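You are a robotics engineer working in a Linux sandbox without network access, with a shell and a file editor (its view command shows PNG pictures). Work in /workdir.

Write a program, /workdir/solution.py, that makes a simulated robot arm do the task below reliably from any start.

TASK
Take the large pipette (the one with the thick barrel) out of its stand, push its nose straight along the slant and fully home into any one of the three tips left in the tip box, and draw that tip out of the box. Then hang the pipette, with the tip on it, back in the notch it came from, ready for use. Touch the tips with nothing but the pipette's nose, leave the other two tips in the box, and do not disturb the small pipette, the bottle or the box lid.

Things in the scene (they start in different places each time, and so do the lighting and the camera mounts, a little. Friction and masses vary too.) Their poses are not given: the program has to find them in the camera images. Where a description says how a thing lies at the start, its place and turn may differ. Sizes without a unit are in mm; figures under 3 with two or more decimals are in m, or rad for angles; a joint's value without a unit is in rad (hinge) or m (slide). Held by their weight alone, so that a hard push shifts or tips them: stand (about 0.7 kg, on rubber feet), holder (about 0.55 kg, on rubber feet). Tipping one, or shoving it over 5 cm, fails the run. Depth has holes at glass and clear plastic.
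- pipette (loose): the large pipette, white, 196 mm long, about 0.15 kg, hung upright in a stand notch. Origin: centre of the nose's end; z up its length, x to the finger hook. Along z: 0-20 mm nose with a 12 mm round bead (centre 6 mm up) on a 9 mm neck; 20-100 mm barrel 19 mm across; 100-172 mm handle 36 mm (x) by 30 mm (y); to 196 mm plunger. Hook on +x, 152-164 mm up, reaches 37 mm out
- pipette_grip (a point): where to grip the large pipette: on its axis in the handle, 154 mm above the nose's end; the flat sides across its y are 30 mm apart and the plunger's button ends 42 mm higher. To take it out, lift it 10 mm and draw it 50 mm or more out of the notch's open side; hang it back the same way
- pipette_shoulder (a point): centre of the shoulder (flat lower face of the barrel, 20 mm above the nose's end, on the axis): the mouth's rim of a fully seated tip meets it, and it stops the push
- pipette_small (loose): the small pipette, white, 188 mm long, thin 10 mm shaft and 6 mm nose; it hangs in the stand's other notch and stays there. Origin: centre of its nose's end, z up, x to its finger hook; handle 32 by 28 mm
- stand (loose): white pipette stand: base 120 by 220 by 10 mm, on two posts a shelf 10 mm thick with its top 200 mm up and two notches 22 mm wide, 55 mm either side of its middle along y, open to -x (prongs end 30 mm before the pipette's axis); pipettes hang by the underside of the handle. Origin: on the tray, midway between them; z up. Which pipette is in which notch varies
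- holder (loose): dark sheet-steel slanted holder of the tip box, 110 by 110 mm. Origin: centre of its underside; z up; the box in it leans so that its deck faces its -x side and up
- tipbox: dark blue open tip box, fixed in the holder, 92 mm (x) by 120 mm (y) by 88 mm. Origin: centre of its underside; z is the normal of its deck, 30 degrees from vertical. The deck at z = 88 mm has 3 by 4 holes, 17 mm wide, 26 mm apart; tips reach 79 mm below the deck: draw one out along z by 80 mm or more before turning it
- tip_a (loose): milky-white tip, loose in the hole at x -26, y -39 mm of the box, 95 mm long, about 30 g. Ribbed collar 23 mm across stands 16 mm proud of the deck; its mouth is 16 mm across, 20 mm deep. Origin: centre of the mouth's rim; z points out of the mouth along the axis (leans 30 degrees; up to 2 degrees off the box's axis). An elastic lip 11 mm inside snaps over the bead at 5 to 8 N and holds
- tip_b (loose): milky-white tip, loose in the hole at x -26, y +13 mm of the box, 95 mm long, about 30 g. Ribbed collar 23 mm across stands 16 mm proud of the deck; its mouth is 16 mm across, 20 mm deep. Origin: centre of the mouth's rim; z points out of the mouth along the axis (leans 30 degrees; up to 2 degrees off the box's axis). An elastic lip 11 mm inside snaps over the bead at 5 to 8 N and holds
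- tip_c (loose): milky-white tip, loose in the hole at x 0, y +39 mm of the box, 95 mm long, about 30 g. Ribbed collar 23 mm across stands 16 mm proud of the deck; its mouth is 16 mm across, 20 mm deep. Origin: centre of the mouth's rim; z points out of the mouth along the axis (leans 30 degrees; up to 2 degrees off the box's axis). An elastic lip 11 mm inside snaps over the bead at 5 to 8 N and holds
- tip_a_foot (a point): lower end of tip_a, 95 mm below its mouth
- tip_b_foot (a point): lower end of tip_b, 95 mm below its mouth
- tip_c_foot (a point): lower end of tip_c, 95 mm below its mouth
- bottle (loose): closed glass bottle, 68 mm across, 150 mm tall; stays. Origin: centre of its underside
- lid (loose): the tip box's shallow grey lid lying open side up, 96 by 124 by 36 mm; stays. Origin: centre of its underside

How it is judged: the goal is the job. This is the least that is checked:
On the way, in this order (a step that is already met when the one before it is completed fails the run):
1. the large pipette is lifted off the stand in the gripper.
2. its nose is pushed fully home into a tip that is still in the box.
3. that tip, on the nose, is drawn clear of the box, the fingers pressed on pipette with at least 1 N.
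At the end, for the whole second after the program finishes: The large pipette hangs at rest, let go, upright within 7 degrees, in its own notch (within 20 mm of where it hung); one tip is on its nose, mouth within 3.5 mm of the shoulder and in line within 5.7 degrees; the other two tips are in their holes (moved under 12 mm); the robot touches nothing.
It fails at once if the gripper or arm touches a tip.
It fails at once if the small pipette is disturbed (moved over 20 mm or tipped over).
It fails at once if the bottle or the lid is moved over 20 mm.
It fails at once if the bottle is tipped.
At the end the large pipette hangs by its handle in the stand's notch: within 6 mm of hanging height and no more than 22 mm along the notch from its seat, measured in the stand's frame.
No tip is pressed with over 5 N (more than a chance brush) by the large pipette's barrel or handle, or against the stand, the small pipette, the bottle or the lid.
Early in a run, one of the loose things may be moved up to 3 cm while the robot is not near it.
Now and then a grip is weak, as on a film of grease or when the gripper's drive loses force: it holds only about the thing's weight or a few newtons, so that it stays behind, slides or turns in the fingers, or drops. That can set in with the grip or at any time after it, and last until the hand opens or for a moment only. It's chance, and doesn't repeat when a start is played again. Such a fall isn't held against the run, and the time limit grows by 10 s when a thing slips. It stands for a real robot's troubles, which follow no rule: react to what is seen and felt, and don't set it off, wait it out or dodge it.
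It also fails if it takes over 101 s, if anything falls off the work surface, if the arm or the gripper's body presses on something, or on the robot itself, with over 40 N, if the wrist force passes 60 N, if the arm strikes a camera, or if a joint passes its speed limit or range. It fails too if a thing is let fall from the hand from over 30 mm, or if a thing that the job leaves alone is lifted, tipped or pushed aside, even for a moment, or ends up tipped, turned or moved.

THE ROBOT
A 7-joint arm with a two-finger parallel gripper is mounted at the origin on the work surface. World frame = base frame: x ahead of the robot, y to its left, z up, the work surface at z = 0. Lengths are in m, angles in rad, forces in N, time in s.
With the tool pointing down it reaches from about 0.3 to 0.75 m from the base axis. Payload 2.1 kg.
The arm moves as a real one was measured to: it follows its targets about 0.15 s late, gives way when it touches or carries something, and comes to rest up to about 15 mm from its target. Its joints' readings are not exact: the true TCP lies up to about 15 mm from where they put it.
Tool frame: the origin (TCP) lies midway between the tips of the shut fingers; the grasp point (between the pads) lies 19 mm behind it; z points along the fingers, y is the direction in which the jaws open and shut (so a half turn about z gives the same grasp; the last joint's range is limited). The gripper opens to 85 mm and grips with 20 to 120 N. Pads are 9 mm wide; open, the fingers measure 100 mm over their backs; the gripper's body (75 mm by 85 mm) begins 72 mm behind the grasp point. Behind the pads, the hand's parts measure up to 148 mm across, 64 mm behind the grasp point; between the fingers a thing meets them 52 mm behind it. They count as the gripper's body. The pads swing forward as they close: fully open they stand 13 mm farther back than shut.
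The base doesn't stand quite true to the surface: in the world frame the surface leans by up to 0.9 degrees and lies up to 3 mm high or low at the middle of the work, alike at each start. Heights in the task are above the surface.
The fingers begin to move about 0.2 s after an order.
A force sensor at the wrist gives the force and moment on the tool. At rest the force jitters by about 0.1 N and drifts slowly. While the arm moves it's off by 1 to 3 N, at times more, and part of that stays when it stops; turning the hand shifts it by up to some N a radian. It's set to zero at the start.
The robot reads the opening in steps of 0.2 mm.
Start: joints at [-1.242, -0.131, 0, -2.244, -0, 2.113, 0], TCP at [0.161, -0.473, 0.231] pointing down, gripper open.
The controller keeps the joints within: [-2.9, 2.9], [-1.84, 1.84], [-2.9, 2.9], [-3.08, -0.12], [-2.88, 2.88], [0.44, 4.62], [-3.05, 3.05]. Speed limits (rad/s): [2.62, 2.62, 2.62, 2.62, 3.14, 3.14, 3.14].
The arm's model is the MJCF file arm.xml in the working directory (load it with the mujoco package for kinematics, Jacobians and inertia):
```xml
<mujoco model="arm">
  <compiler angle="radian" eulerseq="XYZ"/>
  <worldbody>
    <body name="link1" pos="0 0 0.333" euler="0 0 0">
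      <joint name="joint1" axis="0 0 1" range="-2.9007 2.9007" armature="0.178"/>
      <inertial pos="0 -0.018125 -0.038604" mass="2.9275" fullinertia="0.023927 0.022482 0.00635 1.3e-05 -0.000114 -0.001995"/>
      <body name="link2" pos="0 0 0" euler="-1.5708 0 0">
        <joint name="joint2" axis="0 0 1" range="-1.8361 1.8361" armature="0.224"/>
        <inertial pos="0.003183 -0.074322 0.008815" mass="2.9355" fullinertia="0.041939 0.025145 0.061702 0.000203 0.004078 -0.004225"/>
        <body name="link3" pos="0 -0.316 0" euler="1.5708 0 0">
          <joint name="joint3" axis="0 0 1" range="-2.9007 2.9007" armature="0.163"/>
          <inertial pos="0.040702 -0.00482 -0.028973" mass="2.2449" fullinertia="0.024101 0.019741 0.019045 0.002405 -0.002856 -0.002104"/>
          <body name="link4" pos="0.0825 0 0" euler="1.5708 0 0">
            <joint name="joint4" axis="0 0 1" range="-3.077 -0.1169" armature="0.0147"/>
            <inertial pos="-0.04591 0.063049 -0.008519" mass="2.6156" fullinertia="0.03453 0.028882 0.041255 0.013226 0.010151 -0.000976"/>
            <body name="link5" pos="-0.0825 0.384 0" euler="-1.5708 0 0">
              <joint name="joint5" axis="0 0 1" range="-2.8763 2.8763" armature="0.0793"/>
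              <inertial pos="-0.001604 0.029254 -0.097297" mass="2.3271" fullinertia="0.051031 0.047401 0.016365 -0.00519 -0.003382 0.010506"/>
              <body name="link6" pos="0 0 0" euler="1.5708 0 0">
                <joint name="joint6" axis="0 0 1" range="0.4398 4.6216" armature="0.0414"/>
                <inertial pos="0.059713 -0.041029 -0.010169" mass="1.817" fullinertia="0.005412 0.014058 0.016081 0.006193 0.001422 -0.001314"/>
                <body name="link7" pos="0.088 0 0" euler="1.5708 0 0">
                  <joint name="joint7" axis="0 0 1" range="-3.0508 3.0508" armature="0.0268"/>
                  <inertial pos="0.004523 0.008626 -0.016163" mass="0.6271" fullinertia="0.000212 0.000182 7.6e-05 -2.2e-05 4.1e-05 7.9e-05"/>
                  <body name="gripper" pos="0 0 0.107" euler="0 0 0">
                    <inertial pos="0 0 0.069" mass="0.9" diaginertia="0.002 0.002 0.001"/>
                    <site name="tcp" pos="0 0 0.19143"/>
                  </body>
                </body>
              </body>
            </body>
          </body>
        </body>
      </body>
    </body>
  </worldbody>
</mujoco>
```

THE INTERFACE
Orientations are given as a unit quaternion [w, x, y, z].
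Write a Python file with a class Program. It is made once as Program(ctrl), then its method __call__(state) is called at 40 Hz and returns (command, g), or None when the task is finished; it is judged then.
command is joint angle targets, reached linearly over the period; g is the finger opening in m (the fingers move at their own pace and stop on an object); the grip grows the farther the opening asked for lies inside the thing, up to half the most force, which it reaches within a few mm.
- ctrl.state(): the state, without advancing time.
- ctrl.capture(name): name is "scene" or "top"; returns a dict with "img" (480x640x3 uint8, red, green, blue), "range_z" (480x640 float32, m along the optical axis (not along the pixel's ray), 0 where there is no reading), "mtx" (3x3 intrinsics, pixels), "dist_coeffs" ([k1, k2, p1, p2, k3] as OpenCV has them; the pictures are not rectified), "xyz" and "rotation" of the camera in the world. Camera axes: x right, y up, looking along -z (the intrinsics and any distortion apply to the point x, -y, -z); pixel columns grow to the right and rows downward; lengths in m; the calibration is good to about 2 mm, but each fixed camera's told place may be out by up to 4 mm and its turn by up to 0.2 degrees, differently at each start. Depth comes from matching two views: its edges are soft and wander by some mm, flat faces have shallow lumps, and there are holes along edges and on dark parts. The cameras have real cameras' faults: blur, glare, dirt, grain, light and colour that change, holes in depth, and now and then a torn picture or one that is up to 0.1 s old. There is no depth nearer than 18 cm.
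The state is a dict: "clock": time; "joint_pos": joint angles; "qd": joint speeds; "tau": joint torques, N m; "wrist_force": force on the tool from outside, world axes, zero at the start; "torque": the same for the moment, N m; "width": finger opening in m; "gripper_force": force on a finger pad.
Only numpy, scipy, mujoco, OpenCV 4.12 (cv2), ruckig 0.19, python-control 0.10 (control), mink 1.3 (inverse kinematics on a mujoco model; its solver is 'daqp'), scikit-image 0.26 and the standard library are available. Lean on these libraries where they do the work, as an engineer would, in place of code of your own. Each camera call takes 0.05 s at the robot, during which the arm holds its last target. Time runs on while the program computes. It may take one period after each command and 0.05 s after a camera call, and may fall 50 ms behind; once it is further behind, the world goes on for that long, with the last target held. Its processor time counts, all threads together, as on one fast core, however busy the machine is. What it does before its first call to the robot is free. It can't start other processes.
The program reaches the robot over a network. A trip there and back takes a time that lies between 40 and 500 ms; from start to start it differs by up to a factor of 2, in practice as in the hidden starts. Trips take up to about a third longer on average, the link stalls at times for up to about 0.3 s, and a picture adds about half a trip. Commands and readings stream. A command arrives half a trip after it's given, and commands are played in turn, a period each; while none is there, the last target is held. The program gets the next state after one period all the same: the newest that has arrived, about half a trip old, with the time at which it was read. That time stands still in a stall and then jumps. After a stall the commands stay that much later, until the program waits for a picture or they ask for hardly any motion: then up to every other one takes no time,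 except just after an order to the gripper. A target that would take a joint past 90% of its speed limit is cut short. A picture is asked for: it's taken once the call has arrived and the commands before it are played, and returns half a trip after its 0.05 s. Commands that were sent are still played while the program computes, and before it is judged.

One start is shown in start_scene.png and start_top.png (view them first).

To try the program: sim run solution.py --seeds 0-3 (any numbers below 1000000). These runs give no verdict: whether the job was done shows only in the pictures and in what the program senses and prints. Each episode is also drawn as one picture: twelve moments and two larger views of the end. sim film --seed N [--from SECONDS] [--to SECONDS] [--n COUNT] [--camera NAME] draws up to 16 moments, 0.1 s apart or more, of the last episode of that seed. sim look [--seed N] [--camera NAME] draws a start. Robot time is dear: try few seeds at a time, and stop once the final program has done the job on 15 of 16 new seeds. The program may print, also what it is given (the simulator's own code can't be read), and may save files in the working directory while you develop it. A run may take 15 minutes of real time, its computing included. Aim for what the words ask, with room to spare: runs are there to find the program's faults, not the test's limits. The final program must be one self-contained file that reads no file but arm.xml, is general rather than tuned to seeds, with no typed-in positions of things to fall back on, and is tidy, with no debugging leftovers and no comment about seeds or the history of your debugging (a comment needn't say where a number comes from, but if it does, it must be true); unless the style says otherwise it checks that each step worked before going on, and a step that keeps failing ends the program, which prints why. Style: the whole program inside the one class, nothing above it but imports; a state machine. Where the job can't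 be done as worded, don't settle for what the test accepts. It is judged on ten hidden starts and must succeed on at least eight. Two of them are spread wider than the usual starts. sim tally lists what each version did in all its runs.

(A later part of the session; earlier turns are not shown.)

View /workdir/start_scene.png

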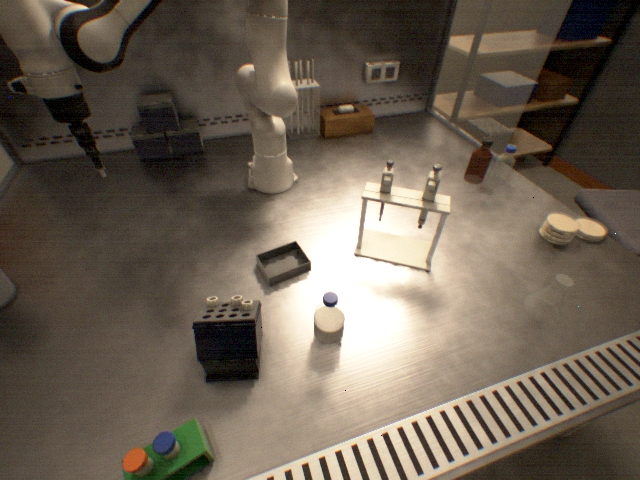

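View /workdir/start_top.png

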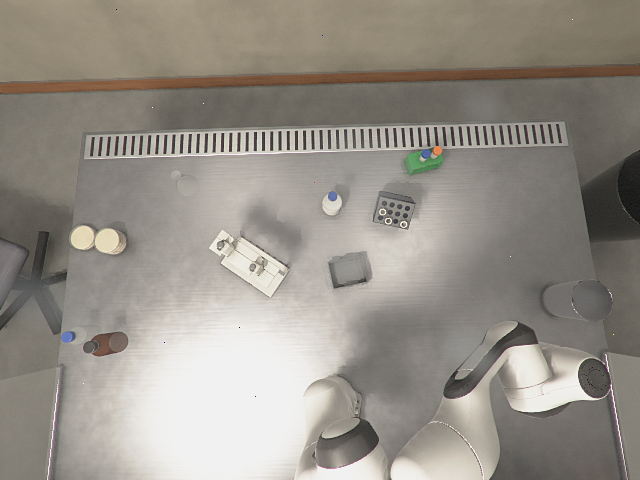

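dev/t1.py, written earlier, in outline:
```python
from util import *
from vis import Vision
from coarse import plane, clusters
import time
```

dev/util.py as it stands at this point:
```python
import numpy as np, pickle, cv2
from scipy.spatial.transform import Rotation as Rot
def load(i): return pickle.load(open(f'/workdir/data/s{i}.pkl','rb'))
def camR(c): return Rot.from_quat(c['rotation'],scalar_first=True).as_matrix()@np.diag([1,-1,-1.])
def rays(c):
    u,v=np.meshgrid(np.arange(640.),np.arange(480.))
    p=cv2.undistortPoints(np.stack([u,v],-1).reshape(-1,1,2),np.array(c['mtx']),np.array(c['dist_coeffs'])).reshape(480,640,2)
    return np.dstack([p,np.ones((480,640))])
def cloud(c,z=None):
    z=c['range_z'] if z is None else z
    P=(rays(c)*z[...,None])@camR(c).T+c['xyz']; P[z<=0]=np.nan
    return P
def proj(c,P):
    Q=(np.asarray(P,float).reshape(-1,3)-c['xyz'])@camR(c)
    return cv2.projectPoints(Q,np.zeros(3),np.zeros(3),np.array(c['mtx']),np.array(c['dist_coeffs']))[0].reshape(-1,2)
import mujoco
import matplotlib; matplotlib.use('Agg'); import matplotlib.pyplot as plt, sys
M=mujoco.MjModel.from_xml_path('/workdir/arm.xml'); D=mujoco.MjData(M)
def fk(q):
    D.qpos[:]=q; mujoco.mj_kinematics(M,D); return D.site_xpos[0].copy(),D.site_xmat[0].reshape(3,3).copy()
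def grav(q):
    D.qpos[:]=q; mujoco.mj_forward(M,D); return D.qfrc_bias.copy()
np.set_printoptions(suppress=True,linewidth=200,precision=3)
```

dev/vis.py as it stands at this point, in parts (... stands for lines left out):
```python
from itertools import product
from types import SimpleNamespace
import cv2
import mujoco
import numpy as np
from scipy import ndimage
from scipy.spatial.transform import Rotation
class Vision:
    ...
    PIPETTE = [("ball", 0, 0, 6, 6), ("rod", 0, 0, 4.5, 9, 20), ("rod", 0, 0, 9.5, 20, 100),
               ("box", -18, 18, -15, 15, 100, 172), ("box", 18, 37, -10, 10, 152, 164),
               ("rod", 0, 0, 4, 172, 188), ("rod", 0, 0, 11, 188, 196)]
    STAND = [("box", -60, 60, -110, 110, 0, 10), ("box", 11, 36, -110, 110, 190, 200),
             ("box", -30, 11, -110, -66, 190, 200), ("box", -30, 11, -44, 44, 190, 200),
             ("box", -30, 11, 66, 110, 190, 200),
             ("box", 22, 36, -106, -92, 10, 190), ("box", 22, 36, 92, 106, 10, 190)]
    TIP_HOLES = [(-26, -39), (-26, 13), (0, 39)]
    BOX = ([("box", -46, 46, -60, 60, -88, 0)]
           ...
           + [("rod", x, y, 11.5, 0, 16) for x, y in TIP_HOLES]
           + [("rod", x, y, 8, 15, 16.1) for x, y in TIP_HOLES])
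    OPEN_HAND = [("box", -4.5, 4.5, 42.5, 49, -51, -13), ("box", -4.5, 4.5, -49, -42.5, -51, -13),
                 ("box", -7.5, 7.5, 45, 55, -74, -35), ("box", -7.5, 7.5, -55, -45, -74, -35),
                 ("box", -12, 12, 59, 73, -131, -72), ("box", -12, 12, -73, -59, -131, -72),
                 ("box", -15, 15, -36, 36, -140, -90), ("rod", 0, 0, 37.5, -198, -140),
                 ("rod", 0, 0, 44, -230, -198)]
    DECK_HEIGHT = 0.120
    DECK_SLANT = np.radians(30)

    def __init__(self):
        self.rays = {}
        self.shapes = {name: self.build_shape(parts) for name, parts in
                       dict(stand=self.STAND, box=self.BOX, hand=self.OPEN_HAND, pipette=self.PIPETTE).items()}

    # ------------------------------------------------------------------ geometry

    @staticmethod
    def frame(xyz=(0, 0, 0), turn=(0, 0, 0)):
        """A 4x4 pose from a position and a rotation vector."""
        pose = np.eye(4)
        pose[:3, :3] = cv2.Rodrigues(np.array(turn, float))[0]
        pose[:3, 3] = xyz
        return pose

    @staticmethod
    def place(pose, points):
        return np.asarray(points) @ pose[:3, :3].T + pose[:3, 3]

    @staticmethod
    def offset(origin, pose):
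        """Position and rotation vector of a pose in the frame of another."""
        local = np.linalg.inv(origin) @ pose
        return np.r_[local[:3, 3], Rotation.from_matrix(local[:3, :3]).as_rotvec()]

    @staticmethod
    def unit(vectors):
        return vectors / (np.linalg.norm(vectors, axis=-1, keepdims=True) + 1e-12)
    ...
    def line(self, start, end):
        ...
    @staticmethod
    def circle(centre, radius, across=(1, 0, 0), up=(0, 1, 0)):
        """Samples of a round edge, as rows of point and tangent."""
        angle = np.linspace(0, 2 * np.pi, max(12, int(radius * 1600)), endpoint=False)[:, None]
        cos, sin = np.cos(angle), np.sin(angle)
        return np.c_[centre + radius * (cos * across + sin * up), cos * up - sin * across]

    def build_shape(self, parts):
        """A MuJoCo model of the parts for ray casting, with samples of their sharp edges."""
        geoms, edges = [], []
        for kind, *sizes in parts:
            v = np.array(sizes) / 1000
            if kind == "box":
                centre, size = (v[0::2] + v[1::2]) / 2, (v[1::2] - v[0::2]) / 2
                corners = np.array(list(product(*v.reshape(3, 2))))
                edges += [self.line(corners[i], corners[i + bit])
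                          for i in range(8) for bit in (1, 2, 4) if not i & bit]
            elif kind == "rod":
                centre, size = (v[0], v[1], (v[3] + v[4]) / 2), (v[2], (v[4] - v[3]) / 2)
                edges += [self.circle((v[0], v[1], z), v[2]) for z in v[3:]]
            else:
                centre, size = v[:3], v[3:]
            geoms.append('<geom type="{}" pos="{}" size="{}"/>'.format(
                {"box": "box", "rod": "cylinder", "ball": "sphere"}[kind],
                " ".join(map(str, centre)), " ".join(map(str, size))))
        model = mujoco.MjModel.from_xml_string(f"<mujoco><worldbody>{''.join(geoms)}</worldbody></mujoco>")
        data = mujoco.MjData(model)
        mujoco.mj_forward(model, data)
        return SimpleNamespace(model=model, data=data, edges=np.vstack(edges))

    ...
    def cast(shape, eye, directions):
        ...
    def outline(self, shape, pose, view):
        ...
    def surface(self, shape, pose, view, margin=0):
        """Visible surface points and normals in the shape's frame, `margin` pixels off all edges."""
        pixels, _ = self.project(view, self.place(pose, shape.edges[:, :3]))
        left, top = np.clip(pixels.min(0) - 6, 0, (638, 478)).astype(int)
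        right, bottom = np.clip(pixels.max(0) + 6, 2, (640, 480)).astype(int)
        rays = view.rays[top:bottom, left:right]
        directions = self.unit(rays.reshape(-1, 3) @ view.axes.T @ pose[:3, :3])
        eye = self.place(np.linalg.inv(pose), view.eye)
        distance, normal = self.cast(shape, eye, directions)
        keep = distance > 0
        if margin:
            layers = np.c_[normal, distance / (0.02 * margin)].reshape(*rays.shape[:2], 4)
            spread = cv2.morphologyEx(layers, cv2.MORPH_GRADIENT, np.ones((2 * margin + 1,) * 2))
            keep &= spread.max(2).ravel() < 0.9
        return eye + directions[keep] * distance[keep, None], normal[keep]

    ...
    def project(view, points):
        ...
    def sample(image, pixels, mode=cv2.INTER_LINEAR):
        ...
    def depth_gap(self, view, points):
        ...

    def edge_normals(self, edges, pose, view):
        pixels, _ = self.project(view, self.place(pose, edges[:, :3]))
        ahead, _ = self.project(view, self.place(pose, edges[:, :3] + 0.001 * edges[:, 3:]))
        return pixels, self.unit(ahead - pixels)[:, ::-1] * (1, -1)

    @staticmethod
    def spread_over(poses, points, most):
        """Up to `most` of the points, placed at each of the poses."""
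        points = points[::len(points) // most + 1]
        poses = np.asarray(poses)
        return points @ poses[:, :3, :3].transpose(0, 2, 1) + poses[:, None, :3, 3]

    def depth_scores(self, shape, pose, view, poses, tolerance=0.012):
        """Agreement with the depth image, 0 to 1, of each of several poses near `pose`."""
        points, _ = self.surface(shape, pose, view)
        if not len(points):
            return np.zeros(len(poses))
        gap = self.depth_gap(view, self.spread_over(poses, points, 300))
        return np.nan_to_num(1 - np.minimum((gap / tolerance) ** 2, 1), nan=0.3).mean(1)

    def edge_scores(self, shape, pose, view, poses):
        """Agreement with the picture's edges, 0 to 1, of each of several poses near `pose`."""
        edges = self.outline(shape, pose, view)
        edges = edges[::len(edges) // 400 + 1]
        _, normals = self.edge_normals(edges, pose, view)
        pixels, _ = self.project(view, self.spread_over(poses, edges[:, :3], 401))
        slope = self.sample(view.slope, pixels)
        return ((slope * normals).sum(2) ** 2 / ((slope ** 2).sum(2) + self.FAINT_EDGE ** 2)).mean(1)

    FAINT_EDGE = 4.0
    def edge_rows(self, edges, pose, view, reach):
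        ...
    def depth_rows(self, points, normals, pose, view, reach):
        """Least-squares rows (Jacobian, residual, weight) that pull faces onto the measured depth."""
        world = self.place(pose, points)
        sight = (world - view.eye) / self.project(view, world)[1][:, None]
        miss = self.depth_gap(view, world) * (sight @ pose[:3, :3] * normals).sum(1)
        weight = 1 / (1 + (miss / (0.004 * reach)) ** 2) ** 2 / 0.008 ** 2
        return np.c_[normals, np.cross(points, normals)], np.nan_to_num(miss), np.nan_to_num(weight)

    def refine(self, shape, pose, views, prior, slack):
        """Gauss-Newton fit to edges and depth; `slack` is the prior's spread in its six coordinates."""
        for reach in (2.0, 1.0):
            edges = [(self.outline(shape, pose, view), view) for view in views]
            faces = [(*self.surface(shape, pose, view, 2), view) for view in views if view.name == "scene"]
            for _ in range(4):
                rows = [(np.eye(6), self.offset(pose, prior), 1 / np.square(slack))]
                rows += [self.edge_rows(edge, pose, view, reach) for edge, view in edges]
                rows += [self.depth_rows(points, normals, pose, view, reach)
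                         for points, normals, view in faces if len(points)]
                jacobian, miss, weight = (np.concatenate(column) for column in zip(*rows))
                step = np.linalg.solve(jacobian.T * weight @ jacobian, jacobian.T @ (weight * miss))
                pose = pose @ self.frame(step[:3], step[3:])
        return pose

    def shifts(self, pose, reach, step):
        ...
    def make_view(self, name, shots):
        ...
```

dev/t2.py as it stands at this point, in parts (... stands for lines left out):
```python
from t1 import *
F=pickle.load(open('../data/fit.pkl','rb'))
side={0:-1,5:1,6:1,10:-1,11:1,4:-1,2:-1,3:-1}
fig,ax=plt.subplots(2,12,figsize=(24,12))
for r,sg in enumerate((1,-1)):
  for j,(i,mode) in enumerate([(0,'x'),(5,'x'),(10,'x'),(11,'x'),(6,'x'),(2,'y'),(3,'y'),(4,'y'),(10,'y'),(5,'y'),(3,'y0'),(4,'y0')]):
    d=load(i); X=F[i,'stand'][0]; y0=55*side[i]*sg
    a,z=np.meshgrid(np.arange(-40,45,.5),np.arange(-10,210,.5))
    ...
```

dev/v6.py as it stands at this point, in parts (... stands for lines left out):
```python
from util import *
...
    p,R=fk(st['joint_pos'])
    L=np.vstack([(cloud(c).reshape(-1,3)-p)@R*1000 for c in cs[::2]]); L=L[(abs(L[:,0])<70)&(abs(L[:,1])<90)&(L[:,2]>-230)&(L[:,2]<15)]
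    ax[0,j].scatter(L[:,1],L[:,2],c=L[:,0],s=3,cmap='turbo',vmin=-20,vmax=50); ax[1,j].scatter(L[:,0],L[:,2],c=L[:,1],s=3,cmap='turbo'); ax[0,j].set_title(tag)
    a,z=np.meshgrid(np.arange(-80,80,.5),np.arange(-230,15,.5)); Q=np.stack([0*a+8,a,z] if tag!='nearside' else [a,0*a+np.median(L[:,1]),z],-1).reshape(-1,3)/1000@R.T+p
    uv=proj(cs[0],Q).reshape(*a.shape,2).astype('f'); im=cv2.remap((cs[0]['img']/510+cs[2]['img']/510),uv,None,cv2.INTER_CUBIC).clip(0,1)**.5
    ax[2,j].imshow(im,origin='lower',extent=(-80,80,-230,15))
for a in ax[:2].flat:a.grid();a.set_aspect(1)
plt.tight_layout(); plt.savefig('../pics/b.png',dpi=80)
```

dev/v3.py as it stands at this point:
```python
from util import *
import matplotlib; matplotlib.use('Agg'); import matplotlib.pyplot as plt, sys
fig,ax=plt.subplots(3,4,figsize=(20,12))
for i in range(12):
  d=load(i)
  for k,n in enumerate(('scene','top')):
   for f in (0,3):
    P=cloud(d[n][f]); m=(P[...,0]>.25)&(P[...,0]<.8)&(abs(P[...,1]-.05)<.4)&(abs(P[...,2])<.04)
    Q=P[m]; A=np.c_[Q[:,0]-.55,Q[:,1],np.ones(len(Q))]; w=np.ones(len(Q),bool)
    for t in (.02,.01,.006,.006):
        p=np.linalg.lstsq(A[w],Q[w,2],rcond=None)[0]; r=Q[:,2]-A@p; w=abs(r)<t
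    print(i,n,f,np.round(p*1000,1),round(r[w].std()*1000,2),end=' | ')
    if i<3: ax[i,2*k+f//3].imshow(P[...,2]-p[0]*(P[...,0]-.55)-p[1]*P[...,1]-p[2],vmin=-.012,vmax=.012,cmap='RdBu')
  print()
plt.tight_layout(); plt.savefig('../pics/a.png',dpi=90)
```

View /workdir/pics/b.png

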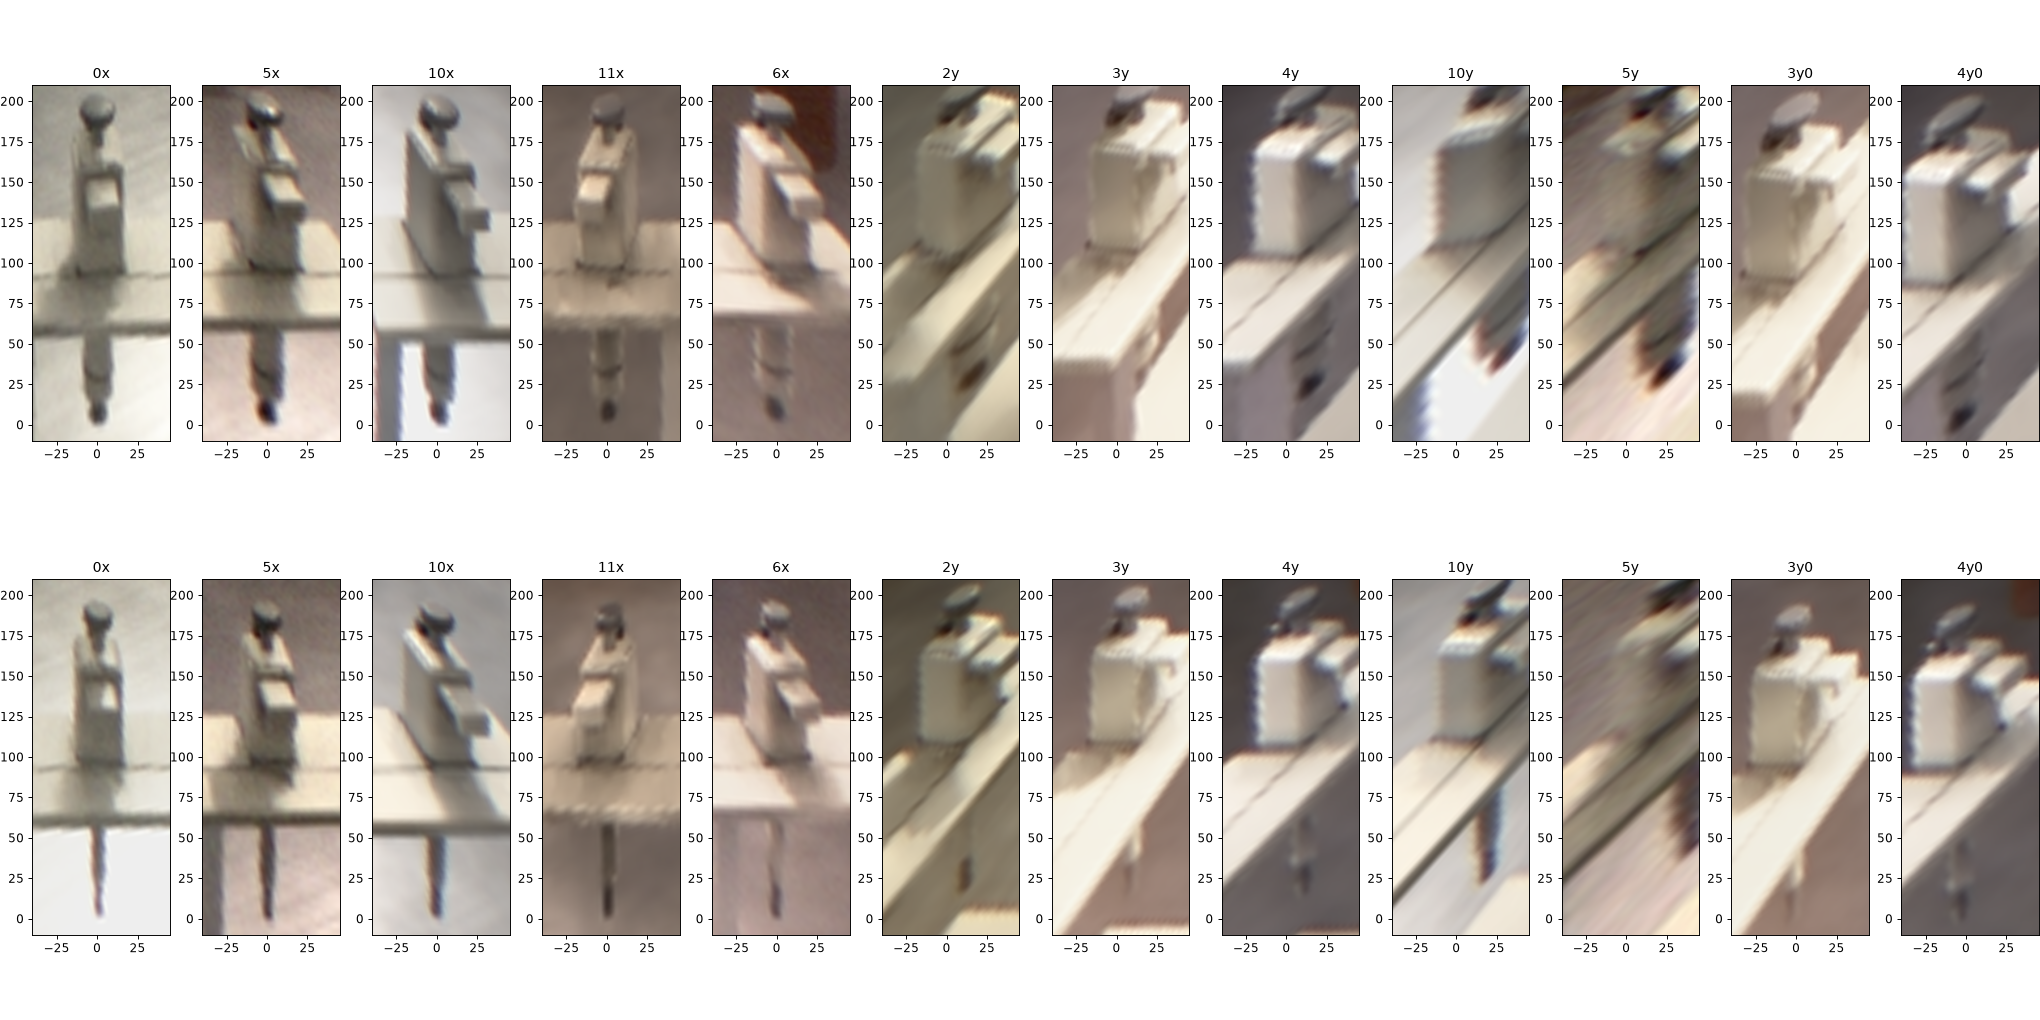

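```bash
cd /workdir/dev; python - <<'E'
s=open('vis.py').read()
s=s.replace('''    STAND = [''','''    SMALL_PIPETTE = [("rod", 0, 0, 3, 0, 20), ("rod", 0, 0, 5, 20, 100),
                     ("box", -16, 16, -14, 14, 100, 166), ("box", 16, 35, -8, 8, 146, 158),
                     ("rod", 0, 0, 4, 166, 181), ("rod", 0, 0, 9, 181, 188)]
    STAND = [''').replace("DECK_HEIGHT = 0.120","DECK_HEIGHT = 0.116")
a=s.index("        self.shapes = "); b=s.index("    # ------------------------------------------------------------------ geometry")
s=s[:a]+'''        self.box_shape = self.build_shape(self.BOX)
        self.hand_shape = self.build_shape(self.OPEN_HAND)
        self.pipette_shape = self.build_shape(self.PIPETTE)
        self.stand_shapes = {side: self.build_shape(self.STAND + self.hung(self.PIPETTE, side)
                                                    + self.hung(self.SMALL_PIPETTE, -side)) for side in (-1, 1)}

'''+s[b:]
s=s.replace('''    def build_shape(''','''    @staticmethod
    def hung(parts, side):
        """A pipette's parts as they lie in the stand's frame when it hangs in one of the notches."""
        y, z = 55 * side, 100
        shift = {"box": (0, 0, y, y, z, z), "rod": (0, y, 0, z, z), "ball": (0, y, z, 0)}
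        return [(kind, *np.add(sizes, shift[kind])) for kind, *sizes in parts]

    def build_shape(''')
s+='''
    def cloud(self, view):
        """World points of the depth image that lie within the arm's reach."""
        points = (view.rays * view.depth[..., None])[view.depth > 0] @ view.axes.T + view.eye
        return points[(points[:, 0] > 0.15) & (np.hypot(points[:, 0], points[:, 1]) < 0.92)]

    def level(self, view):
        """Find the work surface and scale the depth image to put it at z = 0; return scale and slopes."""
        points = self.cloud(view)[::7]
        basis = np.c_[points[:, :2] - self.WORK_MIDDLE[:2], np.ones(len(points))]
        plane = np.zeros(3)
        for band in (0.04, 0.015, 0.007, 0.006):
            near = np.abs(points[:, 2] - basis @ plane) < band
            plane = np.linalg.lstsq(basis[near], points[near, 2], rcond=None)[0]
        scale = view.eye[2] / (view.eye[2] - plane[2])
        view.depth *= scale
        return scale, plane[:2]

    WORK_MIDDLE = (0.55, 0, 0)

    def blobs(self, views, low, high):
        """Centres of the largest connected patches between two heights, in the surface's frame."""
        points = self.place(np.linalg.inv(self.table), np.vstack([self.cloud(view) for view in views]))
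        cells = (points[(points[:, 2] > low) & (points[:, 2] < high), :2] / 0.008 + 128).astype(int)
        grid = np.zeros((256, 256), np.uint8)
        grid[cells[:, 1], cells[:, 0]] = 1
        _, _, stats, centres = cv2.connectedComponentsWithStats(grid)
        areas = stats[1:, cv2.CC_STAT_AREA]
        return [(centres[1 + i] - 127.5) * 0.008 for i in np.argsort(-areas)[:3] if areas[i] > 60]

    def search(self, shape, views, centres, mount):
        """The best depth match of a thing standing near one of the centres, at any turn."""
        found = []
        for centre, yaw in product(centres, np.radians(np.arange(-180, 180, 10))):
            foot = self.table @ self.frame((*centre, 0), (0, 0, yaw))
            poses = self.shifts(foot, (0.03, 0.03, 0), 0.0075) @ mount
            scores = sum(self.depth_scores(shape, foot @ mount, view, poses, 0.018) for view in views)
            found.append((scores.max(), poses[scores.argmax()]))
        return max(found, key=lambda match: match[0])[1] if found else None

    def track(self, shape, pose, views, mount, reach=0.012, turn=6):
        """Fit a standing thing near a known pose, and shift the top view to agree with the scene view."""
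        scene, found = views[0], []
        for yaw in np.radians(np.arange(-turn, turn + 1, 3)):
            foot = pose @ np.linalg.inv(mount) @ self.frame(turn=(0, 0, yaw))
            poses = self.shifts(foot, (reach, reach, 0), 0.003) @ mount
            scores = self.edge_scores(shape, foot @ mount, scene, poses)
            scores += sum(self.depth_scores(shape, foot @ mount, view, poses) for view in views)
            found.append((scores.max(), poses[scores.argmax()]))
        pose = max(found, key=lambda match: match[0])[1]
        x, y, _, _, _, yaw = self.offset(self.table, pose @ np.linalg.inv(mount))
        prior = self.table @ self.frame((x, y, 0), (0, 0, yaw)) @ mount
        slack = (0.01, 0.01, 0.002, 0.002, 0.002, 0.05)
        pose = self.refine(shape, prior, [scene], prior, slack, mount)
        for view in views[1:]:
            poses = self.shifts(pose, (0.012, 0.012, 0), 0.002)
            seen = poses[self.edge_scores(shape, pose, view, poses).argmax()]
            seen = self.refine(shape, seen, [view], seen, slack, mount)
            view.eye = view.eye + pose[:3, 3] - seen[:3, 3]
            pose = self.refine(shape, pose, views, prior, slack, mount)
        return pose

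    def match(self, shape, pose, views):
        """How well a fitted pose agrees with the pictures' edges and with the scene camera's depth."""
        return (np.mean([self.edge_scores(shape, pose, view, [pose])[0] for view in views]),
                self.depth_scores(shape, pose, views[0], [pose])[0])
'''
s=s.replace("prior, slack):","prior, slack, mount=np.eye(4)):").replace('''rows = [(np.eye(6), self.offset(pose, prior), 1 / np.square(slack))]''','''rows = [(axes, axes @ self.offset(pose, prior), 1 / np.square(slack))]''').replace('''        for reach in (2.0, 1.0):''','''        axes = np.kron(np.eye(2), mount[:3, :3])
        for reach in (2.0, 1.0):''')
s=s.replace("edges = edges[::len(edges) // 400 + 1]","edges = edges[::len(edges) * len(poses) // 50000 + 1]").replace("edges[:, :3], 401)","edges[:, :3])").replace("self.spread_over(poses, points, 300)","self.spread_over(poses, points[::len(points) // 250 + 1])")
s=s.replace('''points, most):
        """Up to `most` of the points, placed at each of the poses."""
        points = points[::len(points) // most + 1]
''','''points):
        """The points placed at each of the poses."""
''').replace("edges[::len(edges) * len(poses) // 50000 + 1]","edges[::len(edges) // 300 + 1] if len(poses) > 1 else edges")
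open('vis.py','w').write(s)
E
cat > t3.py <<'E'
from t1 import *
fig,ax=plt.subplots(4,6,figsize=(24,16)); out={}
B=V.frame((0,0,V.DECK_HEIGHT),(0,-V.DECK_SLANT,0)); I=np.eye(4)
for i in range(12):
    d=load(i); t0=time.time(); vs=[V.make_view(n,d[n][:2]) for n in('scene','top')]
    sl=np.mean([V.level(v)[1] for v in vs],0); V.table=V.frame(V.WORK_MIDDLE,(sl[1],-sl[0],0))
    X0=V.search(V.stand_shapes[1],vs,V.blobs(vs,.19,.3),I); R={}; e0=vs[1].eye.copy()
    for sd,sh in V.stand_shapes.items():
        X=V.track(sh,X0,vs,I); R[sd]=(V.match(sh,X,vs),X)
    sd=max(R,key=lambda k:sum(R[k][0])); X=R[sd][1]; sh=V.stand_shapes[sd]
    draw(ax.flat[2*i],sh,X,vs[0]); draw(ax.flat[2*i+1],sh,X,vs[1]); e1=vs[1].eye.copy()
    import copy; out[i]=(sd,X,copy.deepcopy(vs))
    dd=[np.subtract(V.match(sh,X,[v]),V.match(V.stand_shapes[-sd],X,[v])) for v in vs]
    Y=V.track(V.box_shape,V.search(V.box_shape,vs,V.blobs(vs,.09,.15),B),vs,B)
    print(i,sd,np.array(R[sd][0]),np.subtract(R[sd][0],R[-sd][0]),np.ravel(dd),(e1-e0)*1000,(vs[1].eye-e0)*1000,np.array(V.match(V.box_shape,Y,vs)),round(time.time()-t0,2))
pickle.dump(out,open('../data/fit.pkl','wb'))
plt.tight_layout(pad=.1); plt.savefig('../pics/b.png',dpi=85)
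E
cat > t4.py <<'E'
from t1 import *
F=pickle.load(open('../data/fit.pkl','rb'))
P=dict(bx=0,sb=36,seam=11,sy=110,p0=22,p1=36,py0=92,py1=106,hw=10,br=11,bz=188,st=166,sh=158,sx=35,shw=8,sbr=9,sbz=181,hx=18,hy=15,ht=172,hk=37,hkz=164)
def shapes(p):
    globals().update(p)
    S=[("box",bx-60,bx+60,-110,110,0,10),("box",seam,sb,-sy,sy,190,200),("box",-30,seam,-sy,-66,190,200),("box",-30,seam,-44,44,190,200),("box",-30,seam,66,sy,190,200),("box",p0,p1,-py1,-py0,10,190),("box",p0,p1,py0,py1,10,190)]
    L=[("ball",0,0,6,6),("rod",0,0,4.5,9,20),("rod",0,0,9.5,20,100),("box",-hx,hx,-hy,hy,100,ht),("box",hx,hk,-hw,hw,hkz-12,hkz),("rod",0,0,4,ht,bz),("rod",0,0,br,bz,196)]
    Sm=[("rod",0,0,3,0,20),("rod",0,0,5,20,100),("box",-16,16,-14,14,100,st),("box",16,sx,-shw,shw,sh-12,sh),("rod",0,0,4,st,sbz),("rod",0,0,sbr,sbz,188)]
    return {s:V.build_shape(S+V.hung(L,s)+V.hung(Sm,-s)) for s in(-1,1)}
def score(p):
    S=shapes(p); return np.mean([V.match(S[sd],X,vs)[0] for sd,X,vs in F.values()])
for it in range(2):
    V.FAINT_EDGE=15
    for k in P:
        ds=np.arange(-3,3.1,1); sc=[score({**P,k:P[k]+d}) for d in ds]; P[k]+=float(ds[np.argmax(sc)])
    print(P,score(P)); S=shapes(P); V.FAINT_EDGE=4
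    for i,(sd,X,vs) in F.items():
        X=V.refine(S[sd],X,vs[:1],X,(.01,.01,.002,.002,.002,.05)); Y=V.refine(S[sd],X,vs[1:],X,(.01,.01,.002,.002,.002,.05)); vs[1].eye+=X[:3,3]-Y[:3,3]; F[i]=(sd,X,vs)
E
export OMP_NUM_THREADS=1; python t3.py; python t4.py
```

View /workdir/pics/b.png

```text
0 -1 [0.613 0.756] [0.036 0.031] [0.072 0.031 0.018 0.026] [-8.183 -2.144  2.222] [-8.297 -2.124  2.544] [0.769 0.849] 0.9
1 -1 [0.659 0.711] [ 0.018 -0.003] [0.025 0.006 0.006 0.019] [ 7.544 -8.719 -0.837] [ 6.403 -7.814 -1.662] [0.801 0.897] 0.8
2 -1 [0.612 0.821] [0.024 0.042] [ 0.04   0.067 -0.008  0.055] [-5.789 -1.366 -0.292] [-4.585  2.199 -0.348] [0.744 0.899] 0.85
3 -1 [0.626 0.75 ] [0.031 0.006] [ 0.05   0.002  0.022 -0.02 ] [ 0.581  0.454 -0.176] [ 0.59   1.735 -0.912] [0.783 0.921] 0.86
4 -1 [0.696 0.772] [0.028 0.053] [0.026 0.047 0.013 0.042] [-1.083  4.773  1.087] [1.435 2.065 2.671] [0.725 0.896] 0.84
5 1 [0.677 0.78 ] [0.03  0.018] [ 0.046  0.028  0.027 -0.007] [-0.341 -0.754  0.53 ] [ 2.377 -1.729  3.33 ] [0.782 0.808] 0.86
6 -1 [0.662 0.734] [-0.021  0.022] [-0.04  -0.02   0.001  0.03 ] [ 4.633  0.612 -0.194] [ 3.406  0.961 -1.444] [0.744 0.858] 0.84
7 -1 [0.666 0.745] [0.024 0.016] [ 0.054  0.005  0.002 -0.012] [0.643 1.849 1.24 ] [0.57  2.073 0.02 ] [0.776 0.913] 0.83
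8 1 [0.68  0.722] [0.014 0.071] [ 0.02   0.044  0.018 -0.   ] [ 5.529 -2.39   1.827] [6.206 1.675 0.17 ] [0.799 0.856] 0.85
9 1 [0.641 0.741] [0.006 0.033] [ 0.031  0.008 -0.016  0.026] [-6.505 -0.215  0.575] [-6.786  0.008  1.084] [0.786 0.89 ] 0.87
10 -1 [0.698 0.793] [0.04  0.016] [0.066 0.035 0.019 0.033] [ 3.391  3.362 -0.454] [2.176 4.088 0.272] [0.815 0.89 ] 0.91
11 1 [0.602 0.821] [0.03  0.043] [0.048 0.054 0.    0.014] [ 4.065 -2.768  2.069] [ 3.509 -1.584  1.838] [0.743 0.889] 0.87
{'bx': -1.0, 'sb': 37.0, 'seam': 12.0, 'sy': 109.0, 'p0': 25.0, 'p1': 36.0, 'py0': 94.0, 'py1': 106.0, 'hw': 7.0, 'br': 10.0, 'bz': 187.0, 'st': 163.0, 'sh': 155.0, 'sx': 32.0, 'shw': 8.0, 'sbr': 9.0, 'sbz': 180.0, 'hx': 15.0, 'hy': 14.0, 'ht': 171.0, 'hk': 34.0, 'hkz': 162.0} 0.390358211311897
{'bx': -1.0, 'sb': 38.0, 'seam': 12.0, 'sy': 109.0, 'p0': 25.0, 'p1': 37.0, 'py0': 94.0, 'py1': 106.0, 'hw': 7.0, 'br': 10.0, 'bz': 188.0, 'st': 163.0, 'sh': 154.0, 'sx': 32.0, 'shw': 8.0, 'sbr': 9.0, 'sbz': 180.0, 'hx': 15.0, 'hy': 14.0, 'ht': 171.0, 'hk': 34.0, 'hkz': 162.0} 0.3979236435990135
```

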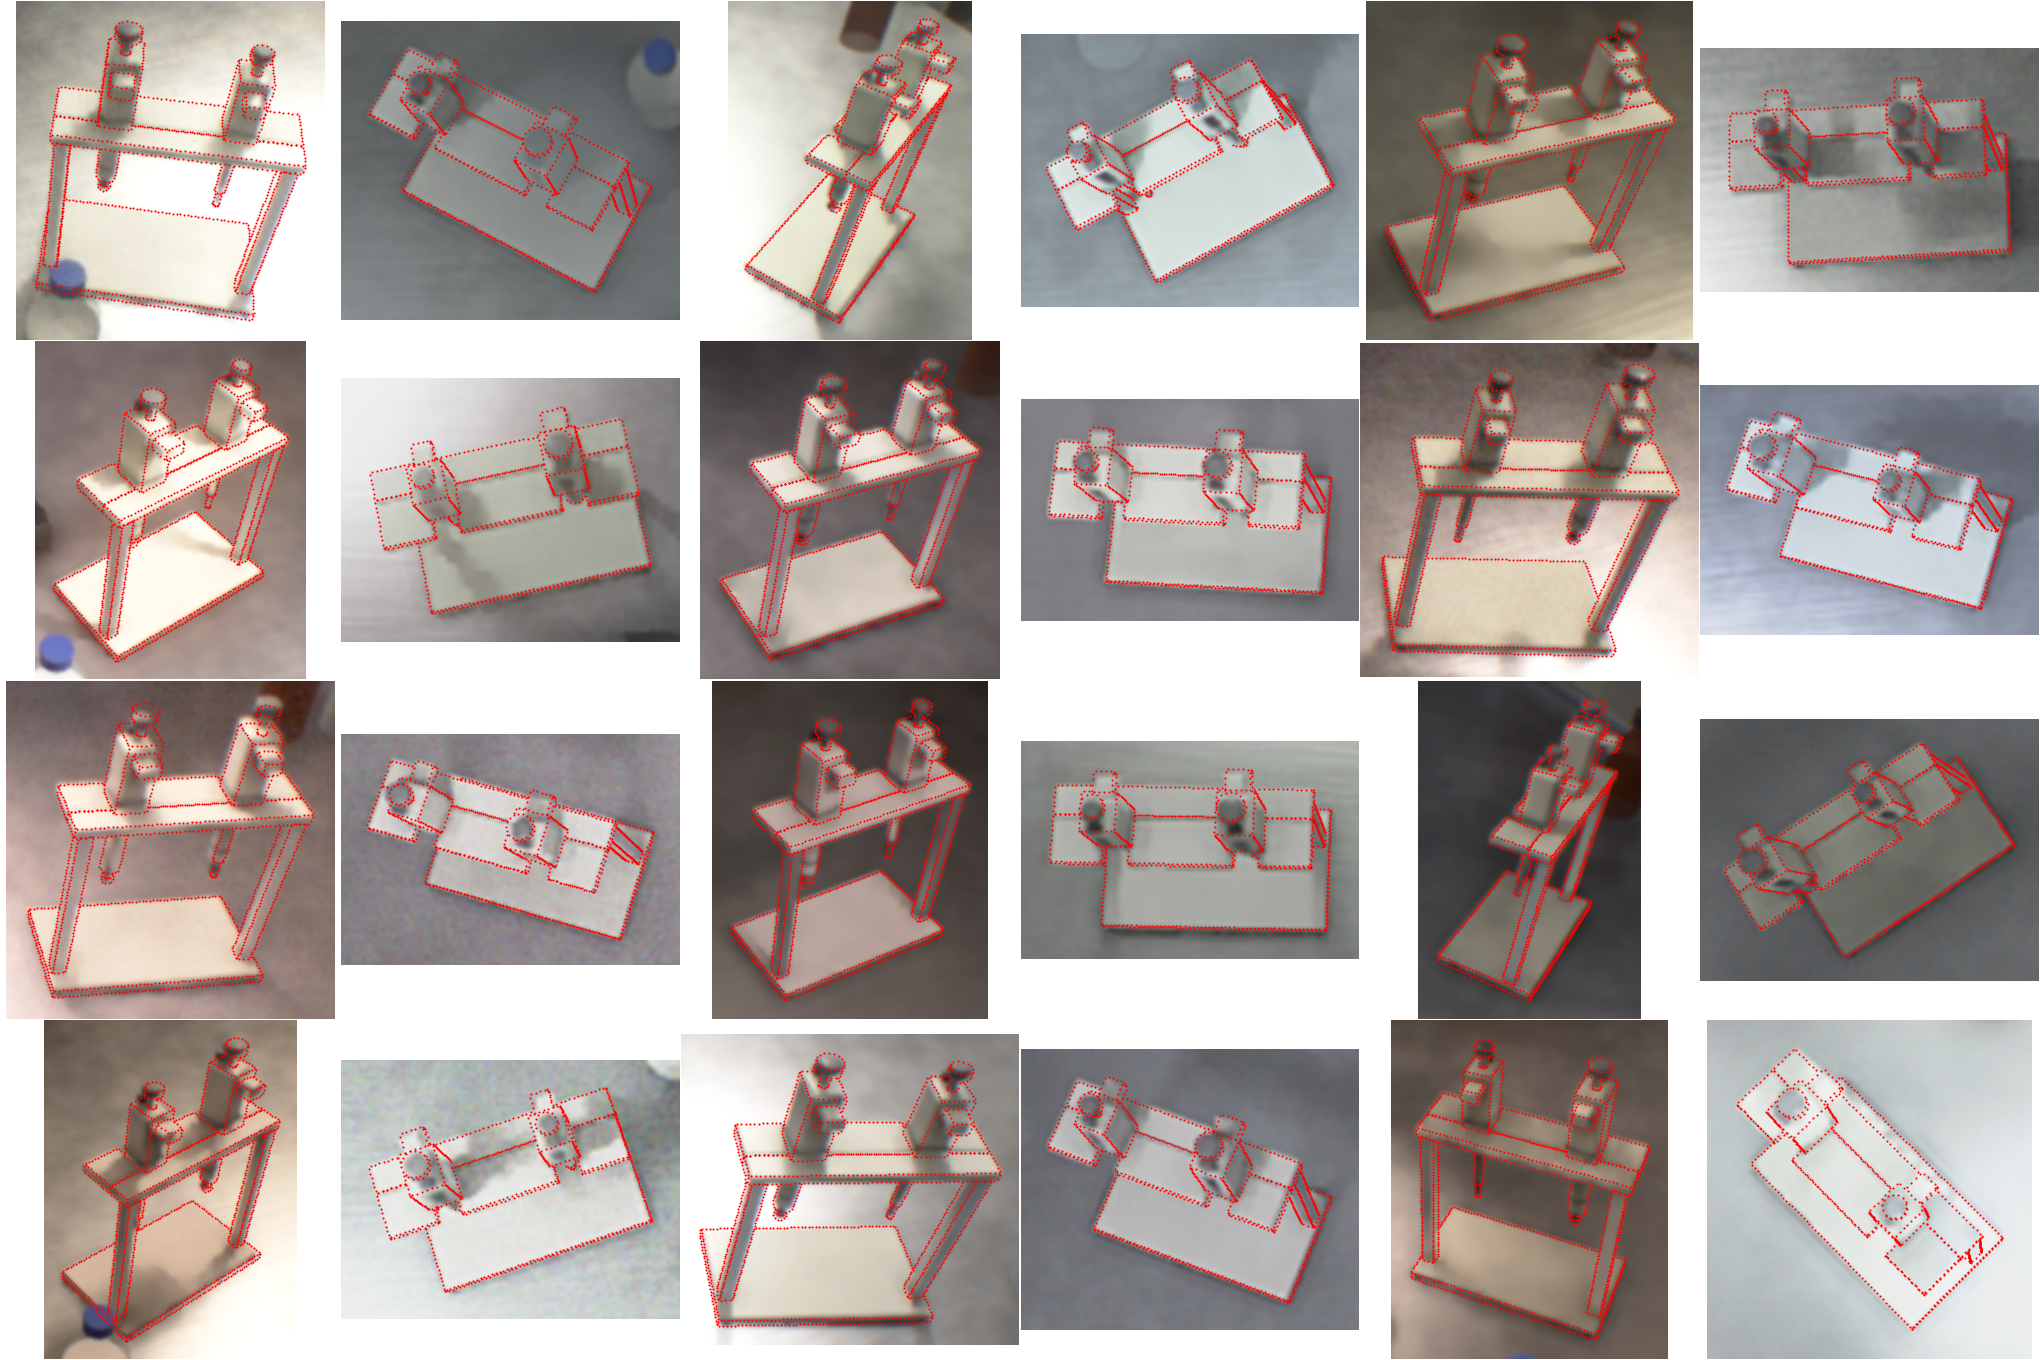

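```bash
cd /workdir/dev; cat > mot.py <<'E'
from collections import deque
import mink, mujoco, ruckig
import numpy as np
from vis import Vision


class Motion(Vision):
    PERIOD = 0.025
    # The arm acts as a joint spring and damper in parallel with a Cartesian pair at the TCP.
    JOINT_STIFFNESS = np.diag([40.0, 30, 50, 25, 35, 25, 10])
    JOINT_DAMPING = np.diag([4.0, 6, 5, 5, 3, 2, 1])
    TOOL_STIFFNESS = np.diag([750.0, 750, 750, 15, 15, 15])
    TOOL_DAMPING = np.diag([37.0, 37, 37, 2, 2, 2])
    JOINT_FRICTION = np.array([1.0, 1.25, 0.95, 0.73, 0.9, 0.88, 0.37])
    JOINT_BIAS = np.array([-0.15, -0.6, -0.15, 0.55, 0.08, 0.2, 0.0])

    def setup_arm(self, ctrl):
        self.ctrl = ctrl
        self.state = ctrl.state()
        self.arm = mujoco.MjModel.from_xml_path("arm.xml")
        self.arm_data = mujoco.MjData(self.arm)
        self.solver = mink.Configuration(self.arm)
        self.tool_task = mink.FrameTask("tcp", "site", position_cost=1.0, orientation_cost=0.3)
        self.elbow_task = mink.PostureTask(self.arm, cost=[0, 0, 0.003, 0, 0, 0, 0])
        self.elbow_task.set_target(np.zeros(7))
        self.limits = [mink.ConfigurationLimit(self.arm, min_distance_from_limits=0.08)]
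        self.reference = np.array(self.state["joint_pos"], float)
        self.history = deque([self.reference] * 40, maxlen=40)
        self.forces = deque([np.zeros(3)], maxlen=12)
        self.direction = np.zeros(7)
        self.trim = np.zeros((2, 7))
        self.lag = 8
        self.error = np.zeros(7)
        self.yielding = False
        self.push = np.zeros(3)
        self.payload = 0.0
        self.held = self.frame((0, 0, 0.135), (np.pi, 0, 0))
        self.opening = 0.085

    # ---------------------------------------------------------------- arm control

    def tool_pose(self, joints=None):
        """The TCP's pose by the arm's model, at the measured joints unless others are given."""
        self.arm_data.qpos[:] = self.state["joint_pos"] if joints is None else joints
        mujoco.mj_kinematics(self.arm, self.arm_data)
        pose = self.frame(self.arm_data.site_xpos[0])
        pose[:3, :3] = self.arm_data.site_xmat[0].reshape(3, 3)
        return pose

    def solve(self, pose, joints, rounds=40):
        """Joints that put the TCP at a pose, starting from the given ones."""
        self.solver.update(joints)
        self.tool_task.set_target(mink.SE3.from_matrix(pose))
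        for _ in range(rounds):
            step = mink.solve_ik(self.solver, [self.tool_task, self.elbow_task], 1.0, "daqp", 1e-5,
                                 limits=self.limits)
            self.solver.integrate_inplace(step / max(1, np.abs(step).max() / 0.2), 1.0)
        return self.solver.q

    def command(self):
        """Joint targets that lead the reference by the torque the arm needs to follow it."""
        speed = (self.reference - self.history[-1]) / self.PERIOD
        acceleration = (speed - (self.history[-1] - self.history[-2]) / self.PERIOD) / self.PERIOD
        self.history.append(self.reference)

        # Readings come late by a varying time, so compare them with the nearest recent reference.
        gaps = np.array(self.history)[-self.lag - 14:-self.lag + 3] - self.state["joint_pos"]
        self.error = gaps[np.argmin((gaps ** 2).sum(1))]
        error = np.zeros(7) if self.yielding else self.error

        tool = self.tool_pose(self.reference)
        mujoco.mj_forward(self.arm, self.arm_data)
        jacobian, torque = np.zeros((6, 7)), np.zeros(7)
        mujoco.mj_jacSite(self.arm, self.arm_data, jacobian[:3], jacobian[3:], 0)
        mujoco.mj_mulM(self.arm, self.arm_data, torque, np.clip(acceleration, -3, 3))
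        stiffness = self.JOINT_STIFFNESS + jacobian.T @ self.TOOL_STIFFNESS @ jacobian
        torque += (self.JOINT_DAMPING + jacobian.T @ self.TOOL_DAMPING @ jacobian) @ speed

        # Dry friction is offset in the direction each joint has to go; its level is learnt per direction.
        wanted = speed + self.KP * (error - np.clip(error, -self.DZ, self.DZ))
        self.direction = np.clip(self.direction + np.clip(wanted * self.KD, -0.5, 0.5), -1, 1)
        share = np.array([1 + self.direction, 1 - self.direction]) / 2
        learnt = np.clip(stiffness @ error, -0.5, 0.5) * self.KI * self.PERIOD
        self.trim = np.clip(self.trim + share * learnt, -1.2 * self.JOINT_FRICTION, 1.2 * self.JOINT_FRICTION)
        torque += self.JOINT_BIAS + self.FS * self.JOINT_FRICTION * self.direction + (share * self.trim).sum(0)

        nose = tool[:3, :3] @ self.held[:3, 3]
        torque += jacobian.T @ np.r_[self.push + (0, 0, self.payload), np.cross(nose, self.push)]
        target = self.reference + np.linalg.solve(stiffness, torque)
        return np.clip(target, *(self.arm.jnt_range + (0.01, -0.01)).T)
    KP=2.; DZ=.001; KD=80; KI=1.; FS=.95

    def profile(self, distance, speed, acceleration):
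        """Shares of a jerk-limited move, one per period."""
        job, path = ruckig.InputParameter(1), ruckig.Trajectory(1)
        job.target_position = [max(distance, 1e-6)]
        job.max_velocity, job.max_acceleration, job.max_jerk = [speed], [acceleration], [5 * acceleration]
        ruckig.Ruckig(1).calculate(job, path)
        times = np.linspace(0, path.duration, int(path.duration / self.PERIOD) + 2)[1:]
        return [path.at_time(time)[0][0] / job.target_position[0] for time in times]

    def swing(self, joints):
        start = self.reference
        for share in self.profile(np.abs(joints - start).max(), 1.2, 2.0):
            self.reference = start + share * (joints - start)
            yield

    def glide(self, goal, speed, stop=None):
        """Move the TCP in a straight line; return whether `stop` cut the move short."""
        start = self.tool_pose(self.reference)
        step = self.offset(start, goal)
        for share in self.profile(max(np.linalg.norm(step[:3]), 0.15 * np.linalg.norm(step[3:])), speed, 0.3):
            if stop and stop():
                return True
            self.reference = self.solve(start @ self.frame(share * step[:3], share * step[3:]), self.reference, 2)
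            yield
        return False

    def wait(self, seconds):
        for _ in range(round(seconds / self.PERIOD)):
            yield
E
ln -sf ../arm.xml arm.xml
cat > asim.py <<'E'
from util import *
from mot import Motion
from types import SimpleNamespace as NS
def trial(seed,plot=False,**kw):
    rng=np.random.default_rng(seed); m=mujoco.MjModel.from_xml_path('arm.xml'); m.opt.gravity[:]=0; m.opt.timestep=.0025; m.opt.noslip_iterations=5
    C=Motion(); C.__dict__.update(kw); m.dof_frictionloss[:]=C.JOINT_FRICTION*rng.uniform(.8,1.25,7); bias=C.JOINT_BIAS+rng.normal(0,.2,7)*C.JOINT_FRICTION; m.dof_damping[:]=C.JOINT_DAMPING.diagonal()
    d=mujoco.MjData(m); d.qpos[:]=[-1.242,-.131,0,-2.244,0,2.113,0]; C.setup_arm(NS(state=lambda:dict(joint_pos=d.qpos.copy())))
    L=rng.integers(6,13); buf=[d.qpos.copy()]*L; C.lag=L; F=C.frame; tag=[0]
    def run():
        for G in(F((.55,.25,.33),(np.pi,0,0)),F((.42,-.15,.33),(0,0,-.5))@F(turn=(0,-.52,0))@F(turn=(np.pi,0,0))):
            tag[0]=0; yield from C.swing(C.solve(G,C.reference)); yield from C.wait(1); tag[0]=1
            for s,v in(((.005,-.008,.07),.06),((0.002,0.001,0),.02),((0,0,.03),.02),((0,0,-.01),.03),((-.06,0,0),.05)):
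                G=G@F(s); yield from C.glide(G,v); yield from C.wait(.7)
    E=[]
    for _ in run():
        C.state=dict(joint_pos=buf[-L]); c=C.command(); c0=c if not E else cp
        for k in range(10):
            J=np.zeros((6,7)); mujoco.mj_jacSite(m,d,J[:3],J[3:],0)
            d.qfrc_applied[:]=(C.JOINT_STIFFNESS+J.T@C.TOOL_STIFFNESS@J)@(c0+(c-c0)*(k+1)/10-d.qpos)-J.T@C.TOOL_DAMPING@J@d.qvel-bias; mujoco.mj_step(m,d)
        cp=c; buf.append(d.qpos.copy()); E.append(np.r_[C.offset(C.tool_pose(C.reference)@C.held,C.tool_pose(d.qpos)@C.held)*1000,tag[0]])
    return np.array(E)
fig,ax=plt.subplots(4,1,figsize=(18,12))
for i in range(4): ax[i].plot(trial(i)[:,[0,1,2,6]]); ax[i].set_ylim(-6,6); ax[i].grid()
plt.tight_layout(); plt.savefig('../pics/a.png',dpi=70)
for kw in({},dict(FS=0,KI=0),dict(KP=0),dict(KP=.7),dict(KP=5),dict(KI=.5),dict(KI=2),dict(DZ=.003),dict(DZ=0),dict(KD=300),dict(KD=30),dict(FS=.8)):
    E=np.vstack([trial(i,**kw) for i in range(6)]); e=np.hypot(*E[E[:,6]>0,:2].T); print(kw,np.percentile(e,[50,90,99]))
E
OMP_NUM_THREADS=1 python asim.py
```

View /workdir/pics/a.png

```text
{} [0.596 1.79  2.821]
{'FS': 0, 'KI': 0} [3.181 4.185 4.349]
{'KP': 0} [0.326 0.766 1.255]
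{'KP': 0.7} [0.6   1.689 3.18 ]
{'KP': 5} [0.664 1.892 3.68 ]
{'KI': 0.5} [0.453 1.025 1.701]
{'KI': 2} [0.747 2.106 3.674]
{'DZ': 0.003} [0.34  0.944 1.985]
{'DZ': 0} [0.703 2.33  3.539]
{'KD': 300} [0.839 2.432 3.774]
{'KD': 30} [0.58  1.554 2.715]
{'FS': 0.8} [0.331 1.059 2.365]
```

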